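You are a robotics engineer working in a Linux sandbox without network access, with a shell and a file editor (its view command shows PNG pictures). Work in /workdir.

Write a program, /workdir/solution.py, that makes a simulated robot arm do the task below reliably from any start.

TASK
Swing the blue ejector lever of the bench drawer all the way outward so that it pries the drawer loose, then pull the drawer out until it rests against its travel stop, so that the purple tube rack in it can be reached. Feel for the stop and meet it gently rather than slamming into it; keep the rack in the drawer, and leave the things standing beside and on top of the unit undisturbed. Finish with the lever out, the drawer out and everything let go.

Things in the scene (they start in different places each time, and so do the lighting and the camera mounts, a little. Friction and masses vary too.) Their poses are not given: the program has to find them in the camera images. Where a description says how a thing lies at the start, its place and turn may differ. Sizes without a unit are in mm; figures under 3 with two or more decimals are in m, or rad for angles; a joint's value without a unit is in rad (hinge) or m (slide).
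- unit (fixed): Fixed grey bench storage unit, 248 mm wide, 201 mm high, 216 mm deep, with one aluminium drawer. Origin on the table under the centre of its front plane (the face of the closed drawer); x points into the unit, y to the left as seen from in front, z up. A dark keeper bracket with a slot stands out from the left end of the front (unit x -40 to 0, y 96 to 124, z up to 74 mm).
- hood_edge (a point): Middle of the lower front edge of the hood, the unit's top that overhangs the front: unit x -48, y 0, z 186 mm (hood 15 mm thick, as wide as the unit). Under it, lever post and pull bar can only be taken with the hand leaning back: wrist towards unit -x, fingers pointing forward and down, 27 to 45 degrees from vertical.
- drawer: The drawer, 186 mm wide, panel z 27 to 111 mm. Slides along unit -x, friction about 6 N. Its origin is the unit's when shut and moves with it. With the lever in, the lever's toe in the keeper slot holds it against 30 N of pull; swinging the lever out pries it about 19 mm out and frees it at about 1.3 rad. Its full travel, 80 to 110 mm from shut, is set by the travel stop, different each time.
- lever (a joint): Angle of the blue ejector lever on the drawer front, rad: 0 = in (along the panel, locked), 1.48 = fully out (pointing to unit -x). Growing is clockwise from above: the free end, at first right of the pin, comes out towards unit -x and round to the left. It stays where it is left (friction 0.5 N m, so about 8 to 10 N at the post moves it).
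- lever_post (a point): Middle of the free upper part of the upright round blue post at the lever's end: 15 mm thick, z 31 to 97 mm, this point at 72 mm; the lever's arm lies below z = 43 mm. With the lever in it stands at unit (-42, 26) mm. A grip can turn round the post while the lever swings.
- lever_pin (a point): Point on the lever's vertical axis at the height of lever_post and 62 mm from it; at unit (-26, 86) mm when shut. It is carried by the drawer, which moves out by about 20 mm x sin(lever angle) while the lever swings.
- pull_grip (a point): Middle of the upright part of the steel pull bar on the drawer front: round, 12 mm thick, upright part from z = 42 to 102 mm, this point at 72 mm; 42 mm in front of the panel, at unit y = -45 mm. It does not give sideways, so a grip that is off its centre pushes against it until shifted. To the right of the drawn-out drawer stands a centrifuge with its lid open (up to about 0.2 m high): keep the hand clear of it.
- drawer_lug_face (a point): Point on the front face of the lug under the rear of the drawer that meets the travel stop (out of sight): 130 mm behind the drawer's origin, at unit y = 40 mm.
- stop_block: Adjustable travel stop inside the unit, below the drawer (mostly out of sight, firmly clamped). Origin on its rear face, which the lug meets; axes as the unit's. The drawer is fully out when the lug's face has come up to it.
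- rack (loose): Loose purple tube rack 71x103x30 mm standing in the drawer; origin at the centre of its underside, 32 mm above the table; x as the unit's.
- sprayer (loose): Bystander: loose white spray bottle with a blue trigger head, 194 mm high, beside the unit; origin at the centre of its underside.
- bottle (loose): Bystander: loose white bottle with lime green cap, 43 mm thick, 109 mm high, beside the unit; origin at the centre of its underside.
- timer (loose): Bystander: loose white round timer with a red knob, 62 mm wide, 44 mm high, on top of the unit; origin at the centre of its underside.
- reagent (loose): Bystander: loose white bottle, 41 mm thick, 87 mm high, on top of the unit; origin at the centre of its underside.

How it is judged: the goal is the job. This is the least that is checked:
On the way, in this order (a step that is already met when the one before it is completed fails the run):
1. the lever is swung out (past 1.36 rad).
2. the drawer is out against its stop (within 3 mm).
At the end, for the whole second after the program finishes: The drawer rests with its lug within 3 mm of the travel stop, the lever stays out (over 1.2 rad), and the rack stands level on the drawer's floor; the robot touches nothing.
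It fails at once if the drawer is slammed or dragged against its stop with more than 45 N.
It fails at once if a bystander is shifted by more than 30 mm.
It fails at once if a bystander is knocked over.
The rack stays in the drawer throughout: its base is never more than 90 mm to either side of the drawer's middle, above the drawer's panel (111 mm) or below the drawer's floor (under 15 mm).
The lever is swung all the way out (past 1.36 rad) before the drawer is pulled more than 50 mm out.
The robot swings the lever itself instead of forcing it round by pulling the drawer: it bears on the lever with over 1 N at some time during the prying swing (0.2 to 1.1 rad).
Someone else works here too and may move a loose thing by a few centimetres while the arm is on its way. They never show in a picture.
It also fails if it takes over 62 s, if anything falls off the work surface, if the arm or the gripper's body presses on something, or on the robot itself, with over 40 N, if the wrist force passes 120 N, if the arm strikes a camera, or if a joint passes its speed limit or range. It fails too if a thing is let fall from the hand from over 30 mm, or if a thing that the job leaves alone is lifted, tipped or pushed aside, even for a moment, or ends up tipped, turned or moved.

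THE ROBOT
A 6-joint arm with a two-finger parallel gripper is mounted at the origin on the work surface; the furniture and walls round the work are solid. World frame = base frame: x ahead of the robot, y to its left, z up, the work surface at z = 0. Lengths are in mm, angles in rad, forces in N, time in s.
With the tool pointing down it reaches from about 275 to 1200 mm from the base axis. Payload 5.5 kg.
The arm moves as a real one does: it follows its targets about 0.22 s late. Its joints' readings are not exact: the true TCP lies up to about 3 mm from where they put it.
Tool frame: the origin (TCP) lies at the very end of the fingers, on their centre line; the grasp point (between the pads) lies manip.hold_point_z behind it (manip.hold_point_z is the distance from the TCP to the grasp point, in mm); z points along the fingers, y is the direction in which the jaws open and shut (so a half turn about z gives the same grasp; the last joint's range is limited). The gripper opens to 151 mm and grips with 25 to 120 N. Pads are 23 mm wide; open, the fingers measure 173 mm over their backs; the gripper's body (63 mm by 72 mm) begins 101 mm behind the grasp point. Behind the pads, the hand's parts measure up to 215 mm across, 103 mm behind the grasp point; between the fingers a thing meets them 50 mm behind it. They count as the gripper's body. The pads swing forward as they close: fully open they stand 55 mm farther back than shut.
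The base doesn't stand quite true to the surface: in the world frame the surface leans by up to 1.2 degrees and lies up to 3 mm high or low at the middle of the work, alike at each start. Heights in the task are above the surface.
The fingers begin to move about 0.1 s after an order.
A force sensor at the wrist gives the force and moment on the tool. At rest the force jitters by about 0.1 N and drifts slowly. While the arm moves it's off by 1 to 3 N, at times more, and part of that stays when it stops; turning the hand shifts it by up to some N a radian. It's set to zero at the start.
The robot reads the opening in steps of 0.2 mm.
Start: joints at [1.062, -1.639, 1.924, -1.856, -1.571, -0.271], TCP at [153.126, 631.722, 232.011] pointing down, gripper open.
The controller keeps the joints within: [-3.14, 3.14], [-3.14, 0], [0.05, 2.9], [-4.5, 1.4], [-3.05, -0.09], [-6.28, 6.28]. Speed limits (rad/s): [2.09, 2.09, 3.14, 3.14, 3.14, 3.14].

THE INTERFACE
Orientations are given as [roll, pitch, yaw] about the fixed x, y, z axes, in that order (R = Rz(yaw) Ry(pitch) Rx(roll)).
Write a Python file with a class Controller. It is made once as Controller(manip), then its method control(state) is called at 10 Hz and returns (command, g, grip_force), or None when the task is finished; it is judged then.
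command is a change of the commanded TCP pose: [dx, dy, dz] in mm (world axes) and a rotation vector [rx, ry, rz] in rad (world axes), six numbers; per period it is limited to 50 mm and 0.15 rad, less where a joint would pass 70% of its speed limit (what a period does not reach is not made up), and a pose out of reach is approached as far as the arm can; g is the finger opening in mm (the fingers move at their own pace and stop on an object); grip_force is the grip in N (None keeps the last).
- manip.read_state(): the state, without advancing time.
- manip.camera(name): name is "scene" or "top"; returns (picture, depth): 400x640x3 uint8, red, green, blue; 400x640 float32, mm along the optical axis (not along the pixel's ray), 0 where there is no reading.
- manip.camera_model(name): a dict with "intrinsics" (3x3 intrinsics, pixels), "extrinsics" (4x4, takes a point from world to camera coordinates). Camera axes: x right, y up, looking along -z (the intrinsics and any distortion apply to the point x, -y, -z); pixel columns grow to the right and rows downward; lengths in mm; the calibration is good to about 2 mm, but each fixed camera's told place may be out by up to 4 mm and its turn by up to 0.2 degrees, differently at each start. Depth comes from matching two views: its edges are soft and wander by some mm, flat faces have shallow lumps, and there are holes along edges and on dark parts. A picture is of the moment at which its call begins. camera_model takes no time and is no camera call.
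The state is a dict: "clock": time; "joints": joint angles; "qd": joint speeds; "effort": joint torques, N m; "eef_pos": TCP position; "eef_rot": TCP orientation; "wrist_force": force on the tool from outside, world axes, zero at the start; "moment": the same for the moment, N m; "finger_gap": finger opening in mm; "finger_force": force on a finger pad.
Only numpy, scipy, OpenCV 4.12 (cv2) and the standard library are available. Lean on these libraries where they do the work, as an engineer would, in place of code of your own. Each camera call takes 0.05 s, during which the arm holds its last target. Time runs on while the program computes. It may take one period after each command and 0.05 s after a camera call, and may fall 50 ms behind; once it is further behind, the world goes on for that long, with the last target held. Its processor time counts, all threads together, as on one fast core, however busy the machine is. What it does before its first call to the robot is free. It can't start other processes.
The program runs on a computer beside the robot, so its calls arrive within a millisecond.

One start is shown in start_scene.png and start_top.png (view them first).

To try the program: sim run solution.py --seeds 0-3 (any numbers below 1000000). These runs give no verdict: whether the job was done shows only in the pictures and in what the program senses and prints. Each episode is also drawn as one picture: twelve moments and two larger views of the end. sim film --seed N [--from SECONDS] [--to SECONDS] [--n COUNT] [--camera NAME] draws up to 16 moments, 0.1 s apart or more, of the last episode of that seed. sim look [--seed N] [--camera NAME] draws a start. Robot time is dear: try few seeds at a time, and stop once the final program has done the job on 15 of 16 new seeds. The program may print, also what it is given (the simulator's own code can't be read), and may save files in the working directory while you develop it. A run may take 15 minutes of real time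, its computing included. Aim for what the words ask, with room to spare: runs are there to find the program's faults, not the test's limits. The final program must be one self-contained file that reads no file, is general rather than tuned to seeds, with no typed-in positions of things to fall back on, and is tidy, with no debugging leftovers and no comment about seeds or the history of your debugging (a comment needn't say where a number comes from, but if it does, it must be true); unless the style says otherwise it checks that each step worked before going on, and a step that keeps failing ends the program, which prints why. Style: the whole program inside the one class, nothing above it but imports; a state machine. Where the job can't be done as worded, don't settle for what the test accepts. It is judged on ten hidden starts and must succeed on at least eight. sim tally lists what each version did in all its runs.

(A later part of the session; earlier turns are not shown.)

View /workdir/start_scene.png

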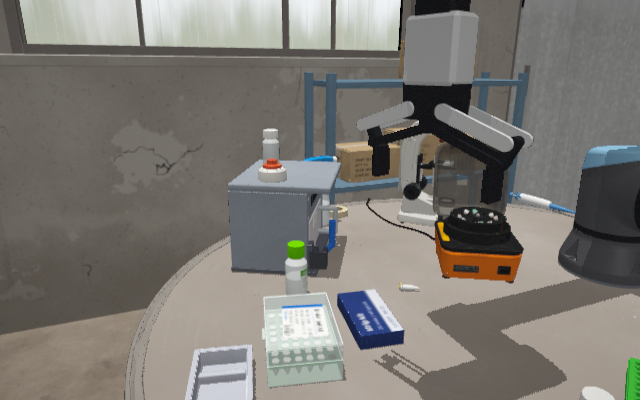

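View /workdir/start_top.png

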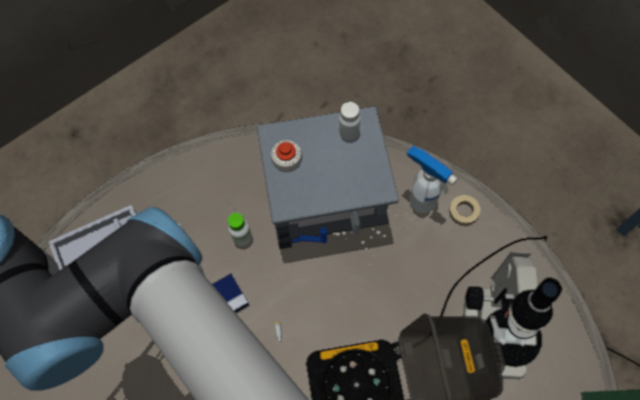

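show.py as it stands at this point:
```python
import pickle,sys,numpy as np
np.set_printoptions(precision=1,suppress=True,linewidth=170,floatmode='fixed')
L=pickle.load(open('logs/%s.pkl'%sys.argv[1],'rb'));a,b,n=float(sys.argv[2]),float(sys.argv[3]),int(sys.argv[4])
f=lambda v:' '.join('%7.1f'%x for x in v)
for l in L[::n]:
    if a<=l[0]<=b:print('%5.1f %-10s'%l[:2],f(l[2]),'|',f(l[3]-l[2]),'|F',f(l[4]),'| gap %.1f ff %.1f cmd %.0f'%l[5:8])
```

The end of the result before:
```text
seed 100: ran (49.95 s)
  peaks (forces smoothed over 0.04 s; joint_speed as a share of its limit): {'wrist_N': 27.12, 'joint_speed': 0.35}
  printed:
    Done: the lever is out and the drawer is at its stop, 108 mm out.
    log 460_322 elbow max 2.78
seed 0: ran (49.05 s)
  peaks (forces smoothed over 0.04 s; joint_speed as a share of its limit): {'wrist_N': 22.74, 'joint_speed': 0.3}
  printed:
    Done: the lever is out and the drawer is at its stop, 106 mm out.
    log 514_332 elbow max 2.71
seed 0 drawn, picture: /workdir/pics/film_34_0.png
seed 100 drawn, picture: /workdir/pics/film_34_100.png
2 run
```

```bash
cd /workdir; python3 show.py 460_322 26 46 3;  python3 show.py 460_322 45.5 50 1; python3 show.py 514_332 44.5 47.5 1; sim film --seed 100 --from 28 --to 48 --n 6 --camera scene
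```

View /workdir/pics/film_34_100.png

```text
 26.1 draw_out     -76.4   -40.2    75.3 |    -6.7    -0.2    -0.3 |F     6.3     3.4    -2.7 | gap 10.6 ff 29.9 cmd 0
 26.4 draw_out     -82.4   -40.2    75.4 |    -6.7    -0.2    -0.3 |F     6.4     3.8    -2.7 | gap 10.6 ff 30.0 cmd 0
 26.6 draw_out     -88.3   -40.2    75.4 |    -6.7    -0.2    -0.4 |F     6.3     3.9    -2.3 | gap 10.6 ff 30.0 cmd 0
 26.9 draw_out     -94.3   -40.1    75.4 |    -6.7    -0.2    -0.4 |F     6.4     3.6    -2.3 | gap 10.6 ff 30.0 cmd 0
 27.2 draw_out    -100.2   -40.1    75.4 |    -3.9    -0.2    -0.4 |F     6.0     3.4    -1.7 | gap 10.6 ff 30.1 cmd 0
 27.6 draw_out    -103.3   -40.1    75.4 |    -0.8    -0.2    -0.4 |F     5.9     3.8    -1.4 | gap 10.6 ff 30.1 cmd 0
 27.9 draw_out    -104.0   -40.4    75.0 |    -0.1     0.1    -0.0 |F    -0.1    -0.0     0.1 | gap 24.8 ff 0.0 cmd 36
 28.1 draw_out    -104.2   -40.4    76.2 |     0.1     0.1    21.3 |F    -0.2    -0.3    -0.4 | gap 35.9 ff 0.0 cmd 36
 28.4 draw_out    -103.8   -40.3    98.0 |    -0.3     0.1    44.5 |F    -0.4     0.3    -0.7 | gap 35.9 ff 0.0 cmd 36
 28.8 draw_out    -103.3   -40.3   139.0 |    -0.8    -0.0    26.1 |F     0.7     0.3    -0.3 | gap 35.9 ff 0.0 cmd 36
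 29.1 take_bar_top  -104.0   -40.3   162.8 |     0.0    -0.0     3.7 |F    -0.5     0.5     0.1 | gap 49.3 ff 0.0 cmd 50
 29.4 take_bar_top  -103.6   -40.4   165.4 |    -0.0    -0.1     4.0 |F    -0.1     0.0    -0.2 | gap 49.9 ff 0.0 cmd 50
 29.7 take_bar_top  -103.0   -40.7   168.4 |    -0.4     0.1     2.5 |F     0.2    -0.1     0.3 | gap 49.9 ff 0.0 cmd 50
 30.0 take_bar_top  -103.1   -40.8   170.5 |    -0.3     0.2     0.3 |F     0.4     0.3     0.2 | gap 49.9 ff 0.0 cmd 50
 30.3 take_bar_top  -103.3   -40.7   170.8 |    -0.1     0.1     0.1 |F    -0.0     0.1     0.0 | gap 49.9 ff 0.0 cmd 50
 30.6 take_bar_top  -103.3   -40.7   170.1 |     0.8     0.0   -12.2 |F    -0.1    -0.1     0.2 | gap 49.9 ff 0.0 cmd 50
 30.9 take_bar_top  -102.2   -40.7   157.2 |     1.8     0.0   -29.1 |F    -0.4    -0.5     0.8 | gap 49.9 ff 0.0 cmd 50
 31.2 take_bar_top  -100.2   -40.6   129.5 |     1.7     0.0   -27.5 |F    -0.1     0.3     0.3 | gap 49.9 ff 0.0 cmd 50
 31.5 take_bar_top   -98.8   -40.6   104.6 |     0.6     0.0    -8.6 |F    -0.1     0.1    -0.1 | gap 49.9 ff 0.0 cmd 50
 31.8 take_bar_top   -98.3   -40.6    96.8 |     0.1     0.0    -0.8 |F    -0.1    -0.2     0.1 | gap 49.9 ff 0.0 cmd 50
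 32.1 take_bar_top   -98.2   -40.6    96.0 |     0.0     0.0    -0.0 |F     0.0     0.2     0.0 | gap 49.9 ff 0.0 cmd 38
 32.4 take_bar_top   -98.2   -40.6    96.0 |     0.0    -0.0     0.0 |F     0.1     0.1    -0.0 | gap 36.1 ff 0.0 cmd 32
 32.7 take_bar_top   -98.2   -40.6    96.0 |     0.0     0.0     0.0 |F     0.0     0.1     0.0 | gap 30.0 ff 0.0 cmd 26
 33.0 take_bar_top   -98.2   -40.6    96.0 |     0.0    -0.0     0.0 |F     0.0     0.1    -0.1 | gap 24.0 ff 0.0 cmd 20
 33.3 take_bar_top   -98.2   -40.6    96.0 |     0.0     0.0     0.0 |F     0.1     0.2     0.0 | gap 18.0 ff 0.0 cmd 14
 33.6 take_bar_top   -98.2   -40.3    96.0 |     0.0    -0.2    -0.0 |F    -0.7     4.1     1.4 | gap 12.1 ff 2.2 cmd 0
 33.9 take_bar_top   -98.1   -40.2    96.2 |    -0.1    -0.1    -0.2 |F    -5.1     3.6     8.3 | gap 10.4 ff 29.7 cmd 0
 34.2 take_bar_top   -98.1   -40.1    96.2 |    -0.1    -0.0    -0.2 |F    -5.4     1.4     8.7 | gap 10.4 ff 29.8 cmd 0
 34.5 meet_stop    -98.1   -40.1    96.2 |    -0.9    -0.1    -0.1 |F    -4.9     0.5     8.2 | gap 10.4 ff 29.8 cmd 0
 34.8 meet_stop    -98.5   -40.0    96.3 |    -1.6    -0.1    -0.2 |F     6.1     1.3    -3.7 | gap 10.2 ff 29.7 cmd 0
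 35.1 meet_stop    -99.7   -40.0    96.3 |    -1.7    -0.1    -0.2 |F     6.3     1.6    -3.8 | gap 10.2 ff 29.8 cmd 0
 35.4 meet_stop   -100.9   -40.0    96.3 |    -1.7    -0.1    -0.2 |F     6.2     1.6    -3.4 | gap 10.2 ff 29.8 cmd 0
 35.7 meet_stop   -102.1   -40.0    96.3 |    -1.7    -0.1    -0.3 |F     6.2     1.9    -3.5 | gap 10.2 ff 29.8 cmd 0
 36.0 meet_stop   -103.2   -40.0    96.3 |    -1.7    -0.1    -0.3 |F     6.1     1.5    -3.2 | gap 10.2 ff 29.9 cmd 0
 36.3 meet_stop   -104.4   -40.0    96.3 |    -1.7    -0.1    -0.3 |F     6.2     1.7    -3.1 | gap 10.2 ff 29.9 cmd 0
 36.6 meet_stop   -105.6   -40.0    96.3 |    -1.7    -0.1    -0.3 |F     6.3     1.6    -3.0 | gap 10.2 ff 29.9 cmd 0
 36.9 meet_stop   -106.8   -40.0    96.4 |    -1.7    -0.1    -0.3 |F     6.1     1.7    -3.0 | gap 10.2 ff 29.9 cmd 0
 37.2 meet_stop   -108.0   -40.0    96.4 |    -1.8    -0.1    -0.3 |F     6.1     1.9    -2.7 | gap 10.2 ff 29.9 cmd 0
 37.5 meet_stop   -109.2   -40.0    96.4 |    -1.8    -0.1    -0.3 |F     6.0     1.9    -2.7 | gap 10.2 ff 29.9 cmd 0
 37.8 meet_stop   -110.4   -40.0    96.4 |    -1.8    -0.1    -0.3 |F     6.3     2.0    -2.6 | gap 10.2 ff 29.9 cmd 0
 38.1 meet_stop   -111.6   -40.0    96.4 |    -1.8    -0.1    -0.3 |F     6.2     2.3    -2.7 | gap 10.2 ff 29.9 cmd 0
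 38.4 meet_stop   -112.8   -40.0    96.4 |    -1.8    -0.1    -0.3 |F     5.8     2.3    -2.6 | gap 10.2 ff 29.9 cmd 0
 38.7 meet_stop   -114.0   -40.0    96.4 |    -1.8    -0.1    -0.3 |F     6.1     2.4    -2.3 | gap 10.2 ff 30.0 cmd 0
 39.0 meet_stop   -115.2   -40.0    96.4 |    -1.8    -0.1    -0.3 |F     6.3     2.2    -2.3 | gap 10.2 ff 30.0 cmd 0
 39.3 meet_stop   -116.4   -40.0    96.4 |    -1.8    -0.1    -0.3 |F     6.2     2.3    -2.5 | gap 10.2 ff 30.0 cmd 0
 39.6 meet_stop   -117.6   -40.0    96.4 |    -1.8    -0.1    -0.3 |F     6.0     2.4    -2.1 | gap 10.2 ff 30.0 cmd 0
 39.9 meet_stop   -118.8   -40.0    96.4 |    -1.8    -0.1    -0.3 |F     6.0     2.4    -2.2 | gap 10.2 ff 30.0 cmd 0
 40.2 meet_stop   -119.9   -40.0    96.4 |    -1.8    -0.1    -0.3 |F     6.2     2.5    -2.2 | gap 10.2 ff 30.0 cmd 0
 40.5 meet_stop   -121.1   -40.0    96.4 |    -1.8    -0.1    -0.4 |F     6.0     2.3    -2.1 | gap 10.2 ff 30.0 cmd 0
 40.8 meet_stop   -122.3   -40.0    96.4 |    -1.8    -0.1    -0.3 |F     6.2     2.7    -1.8 | gap 10.2 ff 30.0 cmd 0
 41.1 meet_stop   -123.5   -40.0    96.4 |    -1.8    -0.2    -0.4 |F     6.2     2.5    -2.0 | gap 10.2 ff 30.0 cmd 0
 41.4 meet_stop   -124.7   -40.0    96.4 |    -1.8    -0.2    -0.4 |F     6.2     2.7    -2.0 | gap 10.2 ff 30.0 cmd 0
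 41.7 meet_stop   -125.9   -40.0    96.4 |    -1.8    -0.2    -0.4 |F     6.1     2.7    -1.7 | gap 10.2 ff 30.1 cmd 0
 42.0 meet_stop   -127.1   -39.9    96.4 |    -1.8    -0.2    -0.4 |F     6.1     3.0    -1.6 | gap 10.2 ff 30.1 cmd 0
 42.3 meet_stop   -128.3   -39.9    96.4 |    -1.8    -0.2    -0.4 |F     6.3     2.9    -1.6 | gap 10.2 ff 30.1 cmd 0
 42.6 meet_stop   -129.5   -39.9    96.5 |    -1.8    -0.2    -0.4 |F     6.2     2.9    -1.6 | gap 10.2 ff 30.1 cmd 0
 42.9 meet_stop   -130.7   -39.9    96.5 |    -1.8    -0.2    -0.4 |F     6.2     2.9    -1.4 | gap 10.2 ff 30.1 cmd 0
 43.2 meet_stop   -131.9   -39.9    96.5 |    -1.8    -0.2    -0.4 |F     6.0     3.0    -1.5 | gap 10.2 ff 30.1 cmd 0
 43.5 meet_stop   -133.1   -39.9    96.5 |    -1.9    -0.2    -0.4 |F     6.3     3.1    -1.4 | gap 10.2 ff 30.1 cmd 0
 43.8 meet_stop   -134.3   -39.9    96.5 |    -1.9    -0.2    -0.4 |F     6.1     3.1    -1.3 | gap 10.2 ff 30.1 cmd 0
 44.1 meet_stop   -135.5   -39.9    96.5 |    -1.9    -0.2    -0.4 |F     6.3     3.1    -1.3 | gap 10.2 ff 30.1 cmd 0
 44.4 meet_stop   -136.7   -39.9    96.5 |    -1.9    -0.2    -0.4 |F     6.0     3.0    -1.2 | gap 10.2 ff 30.1 cmd 0
 44.7 meet_stop   -137.9   -39.9    96.5 |    -1.9    -0.2    -0.4 |F     6.1     3.2    -0.9 | gap 10.2 ff 30.1 cmd 0
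 45.0 meet_stop   -139.1   -39.9    96.5 |    -1.9    -0.2    -0.4 |F     6.3     3.4    -0.8 | gap 10.2 ff 30.2 cmd 0
 45.3 meet_stop   -140.3   -39.9    96.5 |    -1.9    -0.2    -0.4 |F     6.1     3.1    -1.0 | gap 10.2 ff 30.1 cmd 0
 45.6 meet_stop   -141.2   -39.9    96.6 |    -0.9    -0.2    -0.5 |F    16.1     3.9   -10.7 | gap 10.2 ff 30.0 cmd 0
 45.9 meet_stop   -141.2   -39.9    96.5 |    -0.6    -0.2    -0.5 |F    15.2     3.9   -10.0 | gap 10.2 ff 31.1 cmd 0
 45.5 meet_stop   -141.1   -39.9    96.5 |    -1.9    -0.2    -0.4 |F     7.2     3.1    -1.8 | gap 10.2 ff 30.1 cmd 0
 45.6 meet_stop   -141.2   -39.9    96.6 |    -0.9    -0.2    -0.5 |F    16.1     3.9   -10.7 | gap 10.2 ff 30.0 cmd 0
 45.7 meet_stop   -141.3   -39.9    96.6 |    -0.6    -0.2    -0.5 |F    22.0     4.4   -16.5 | gap 10.2 ff 30.2 cmd 0
 45.8 meet_stop   -141.3   -39.9    96.6 |    -0.5    -0.2    -0.5 |F    19.8     4.1   -14.6 | gap 10.2 ff 30.4 cmd 0
 45.9 meet_stop   -141.2   -39.9    96.5 |    -0.6    -0.2    -0.5 |F    15.2     3.9   -10.0 | gap 10.2 ff 31.1 cmd 0
 46.0 meet_stop   -141.2   -39.9    96.5 |    -0.7    -0.2    -0.4 |F    11.5     3.6    -6.5 | gap 10.2 ff 31.7 cmd 0
 46.1 meet_stop   -141.2   -39.9    96.5 |    -0.8    -0.2    -0.4 |F     9.6     3.5    -4.7 | gap 10.2 ff 32.0 cmd 0
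 46.2 meet_stop   -141.1   -39.9    96.5 |    -0.9    -0.2    -0.4 |F     9.4     3.4    -4.4 | gap 10.2 ff 32.0 cmd 0
 46.3 meet_stop   -141.2   -39.9    96.5 |    -1.0    -0.2    -0.4 |F    10.5     3.5    -5.4 | gap 10.2 ff 32.0 cmd 0
 46.4 meet_stop   -141.2   -39.9    96.5 |    -1.0    -0.2    -0.4 |F    12.1     3.7    -7.1 | gap 10.2 ff 31.7 cmd 0
 46.5 meet_stop   -141.2   -39.9    96.5 |    -1.0    -0.2    -0.5 |F    13.8     4.0    -8.7 | gap 10.2 ff 31.4 cmd 0
 46.6 meet_stop   -141.2   -39.9    96.5 |    -1.0    -0.2    -0.5 |F    15.1     3.9   -10.0 | gap 10.2 ff 31.2 cmd 0
 46.7 meet_stop   -141.2   -39.9    96.5 |    -0.9    -0.2    -0.5 |F    16.0     4.0   -10.9 | gap 10.2 ff 31.1 cmd 0
 46.8 meet_stop   -141.2   -39.9    96.5 |    -0.9    -0.2    -0.5 |F    16.2     4.0   -11.1 | gap 10.2 ff 31.0 cmd 36
 46.9 meet_stop   -141.2   -39.9    96.5 |    -0.9    -0.2    -0.5 |F    16.1     4.0   -11.0 | gap 10.2 ff 31.0 cmd 36
 47.0 meet_stop   -142.2   -40.1    96.0 |    -0.0    -0.0     0.0 |F     0.0     0.2     0.2 | gap 24.4 ff 0.0 cmd 36
 47.1 meet_stop   -142.2   -40.1    96.0 |     0.0     0.0     2.8 |F     0.3     0.3     0.2 | gap 35.9 ff 0.0 cmd 36
 47.2 meet_stop   -142.2   -40.1    96.1 |     0.0    -0.0    10.5 |F     0.2     0.3    -0.2 | gap 35.9 ff 0.0 cmd 36
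 47.3 meet_stop   -142.3   -40.1    97.3 |     0.1    -0.0    21.3 |F    -0.2     0.4    -0.2 | gap 35.9 ff 0.0 cmd 36
 47.4 meet_stop   -142.3   -40.1   101.0 |     0.2    -0.0    32.2 |F    -0.3     0.4    -0.6 | gap 35.9 ff 0.0 cmd 36
 47.5 meet_stop   -142.3   -40.1   108.4 |     0.1     0.0    40.4 |F     0.4     0.5    -0.7 | gap 35.9 ff 0.0 cmd 36
 47.6 meet_stop   -142.1   -40.1   119.3 |    -0.1    -0.0    44.3 |F     0.7     0.9     0.2 | gap 35.9 ff 0.0 cmd 36
 47.7 meet_stop   -141.9   -40.1   132.5 |    -0.3    -0.0    43.1 |F    -0.3    -0.5     0.5 | gap 35.9 ff 0.0 cmd 36
 47.8 meet_stop   -141.7   -40.1   146.6 |    -0.4    -0.0    36.7 |F    -0.1     0.6    -0.1 | gap 35.9 ff 0.0 cmd 36
 47.9 meet_stop   -141.7   -40.1   160.1 |    -0.5    -0.0    26.0 |F     0.1    -0.5     0.7 | gap 35.9 ff 0.0 cmd 36
 48.0 confirm     -141.7   -40.1   171.3 |    -0.5    -0.0    14.8 |F    -0.1    -0.3     0.5 | gap 35.9 ff 0.0 cmd 36
 48.1 confirm     -141.8   -40.1   178.8 |    -0.4    -0.0     7.2 |F     0.2     0.1     1.1 | gap 35.9 ff 0.0 cmd 36
 48.2 confirm     -141.9   -40.1   182.9 |    -0.2     0.0     3.2 |F     0.2     0.3     0.3 | gap 35.9 ff 0.0 cmd 36
 48.3 confirm     -142.1   -40.1   184.6 |    -0.1    -0.0     1.4 |F     0.0     0.5    -0.1 | gap 35.9 ff 0.0 cmd 36
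 48.4 confirm     -142.1   -40.1   185.5 |    -0.0    -0.0     0.6 |F     0.3     0.3     0.1 | gap 35.9 ff 0.0 cmd 36
 48.5 confirm     -142.2   -40.1   185.8 |    -0.0    -0.0     0.3 |F     0.2     0.2     0.0 | gap 35.9 ff 0.0 cmd 36
 48.6 confirm     -142.2   -40.1   185.9 |     0.0    -0.0     0.1 |F     0.2     0.1     0.0 | gap 35.9 ff 0.0 cmd 36
 44.5 meet_stop   -137.8   -42.9    96.5 |    -1.9     0.3    -0.4 |F     6.2    -2.9    -1.8 | gap 10.2 ff 30.1 cmd 0
 44.6 meet_stop   -138.2   -42.9    96.4 |    -1.9     0.2    -0.4 |F     6.1    -3.0    -1.7 | gap 10.2 ff 30.1 cmd 0
 44.7 meet_stop   -138.6   -42.9    96.5 |    -1.9     0.2    -0.4 |F     6.0    -2.9    -1.8 | gap 10.2 ff 30.1 cmd 0
 44.8 meet_stop   -138.9   -42.8    96.5 |    -0.8     0.2    -0.5 |F    12.7    -2.4    -8.4 | gap 10.2 ff 29.9 cmd 0
 44.9 meet_stop   -138.9   -42.8    96.6 |    -0.6     0.2    -0.5 |F    18.6    -1.8   -14.2 | gap 10.0 ff 30.2 cmd 0
 45.0 meet_stop   -138.9   -42.8    96.5 |    -0.6     0.2    -0.5 |F    15.8    -2.1   -11.2 | gap 10.0 ff 30.5 cmd 0
 45.1 meet_stop   -138.9   -42.9    96.5 |    -0.7     0.2    -0.5 |F    11.8    -2.4    -7.2 | gap 10.0 ff 31.2 cmd 0
 45.2 meet_stop   -138.8   -42.9    96.5 |    -0.9     0.3    -0.5 |F     9.6    -2.8    -5.0 | gap 10.0 ff 31.6 cmd 0
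 45.3 meet_stop   -138.8   -42.9    96.5 |    -1.0     0.2    -0.5 |F     9.0    -2.8    -4.5 | gap 10.0 ff 31.7 cmd 0
 45.4 meet_stop   -138.8   -42.9    96.5 |    -1.1     0.3    -0.5 |F     9.9    -2.7    -5.3 | gap 10.0 ff 31.6 cmd 0
 45.5 meet_stop   -138.8   -42.9    96.5 |    -1.1     0.2    -0.5 |F    11.3    -2.6    -7.0 | gap 10.0 ff 31.3 cmd 0
 45.6 meet_stop   -138.9   -42.8    96.5 |    -1.1     0.2    -0.5 |F    13.3    -2.3    -8.7 | gap 10.0 ff 31.0 cmd 0
 45.7 meet_stop   -138.9   -42.8    96.5 |    -1.1     0.2    -0.5 |F    14.6    -2.3   -10.1 | gap 10.0 ff 30.8 cmd 0
 45.8 meet_stop   -138.9   -42.8    96.5 |    -1.0     0.2    -0.5 |F    15.5    -2.2   -11.1 | gap 10.0 ff 30.6 cmd 0
 45.9 meet_stop   -138.9   -42.8    96.5 |    -1.0     0.2    -0.5 |F    16.2    -2.0   -11.7 | gap 10.0 ff 30.5 cmd 36
 46.0 meet_stop   -138.9   -42.8    96.5 |    -1.0     0.2    -0.5 |F    16.1    -2.0   -11.7 | gap 10.0 ff 30.5 cmd 36
 46.1 meet_stop   -139.9   -42.6    96.0 |    -0.1     0.0    -0.0 |F    -0.3     0.0    -0.1 | gap 24.4 ff 0.0 cmd 36
 46.2 meet_stop   -140.0   -42.6    96.0 |     0.0     0.0     2.7 |F     0.1    -0.1    -0.1 | gap 35.9 ff 0.0 cmd 36
 46.3 meet_stop   -140.0   -42.6    96.1 |     0.1    -0.0    10.5 |F     0.1    -0.1    -0.4 | gap 35.9 ff 0.0 cmd 36
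 46.4 meet_stop   -140.1   -42.6    97.2 |     0.1    -0.0    21.3 |F     0.1     0.3    -0.8 | gap 35.9 ff 0.0 cmd 36
 46.5 meet_stop   -140.1   -42.6   101.0 |     0.2    -0.0    32.2 |F     0.1     0.4    -1.6 | gap 35.9 ff 0.0 cmd 36
 46.6 meet_stop   -140.1   -42.6   108.4 |     0.1     0.0    40.4 |F     0.3    -0.6    -0.5 | gap 35.9 ff 0.0 cmd 36
 46.7 meet_stop   -139.9   -42.6   119.2 |    -0.1    -0.0    44.3 |F    -0.5     0.7    -0.9 | gap 35.9 ff 0.0 cmd 36
 46.8 meet_stop   -139.7   -42.6   132.4 |    -0.3    -0.0    43.1 |F    -0.7     0.4     0.1 | gap 35.9 ff 0.0 cmd 36
 46.9 meet_stop   -139.5   -42.6   146.6 |    -0.4    -0.0    36.7 |F     0.4     0.5     0.2 | gap 35.9 ff 0.0 cmd 36
 47.0 meet_stop   -139.5   -42.6   160.1 |    -0.5    -0.0    26.0 |F    -0.1     0.4    -0.1 | gap 35.9 ff 0.0 cmd 36
 47.1 confirm     -139.5   -42.6   171.2 |    -0.5    -0.0    14.8 |F    -0.2     0.3     1.1 | gap 35.9 ff 0.0 cmd 36
 47.2 confirm     -139.6   -42.6   178.8 |    -0.4    -0.0     7.2 |F     0.1    -0.0    -0.1 | gap 35.9 ff 0.0 cmd 36
 47.3 confirm     -139.7   -42.6   182.9 |    -0.3    -0.0     3.2 |F     0.1     0.1     0.3 | gap 35.9 ff 0.0 cmd 36
 47.4 confirm     -139.8   -42.6   184.7 |    -0.1    -0.0     1.3 |F     0.1     0.2     0.0 | gap 35.9 ff 0.0 cmd 36
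 47.5 confirm     -139.9   -42.6   185.5 |    -0.0    -0.0     0.6 |F    -0.0     0.0    -0.3 | gap 35.9 ff 0.0 cmd 36
picture: /workdir/pics/part_2_100.png
```

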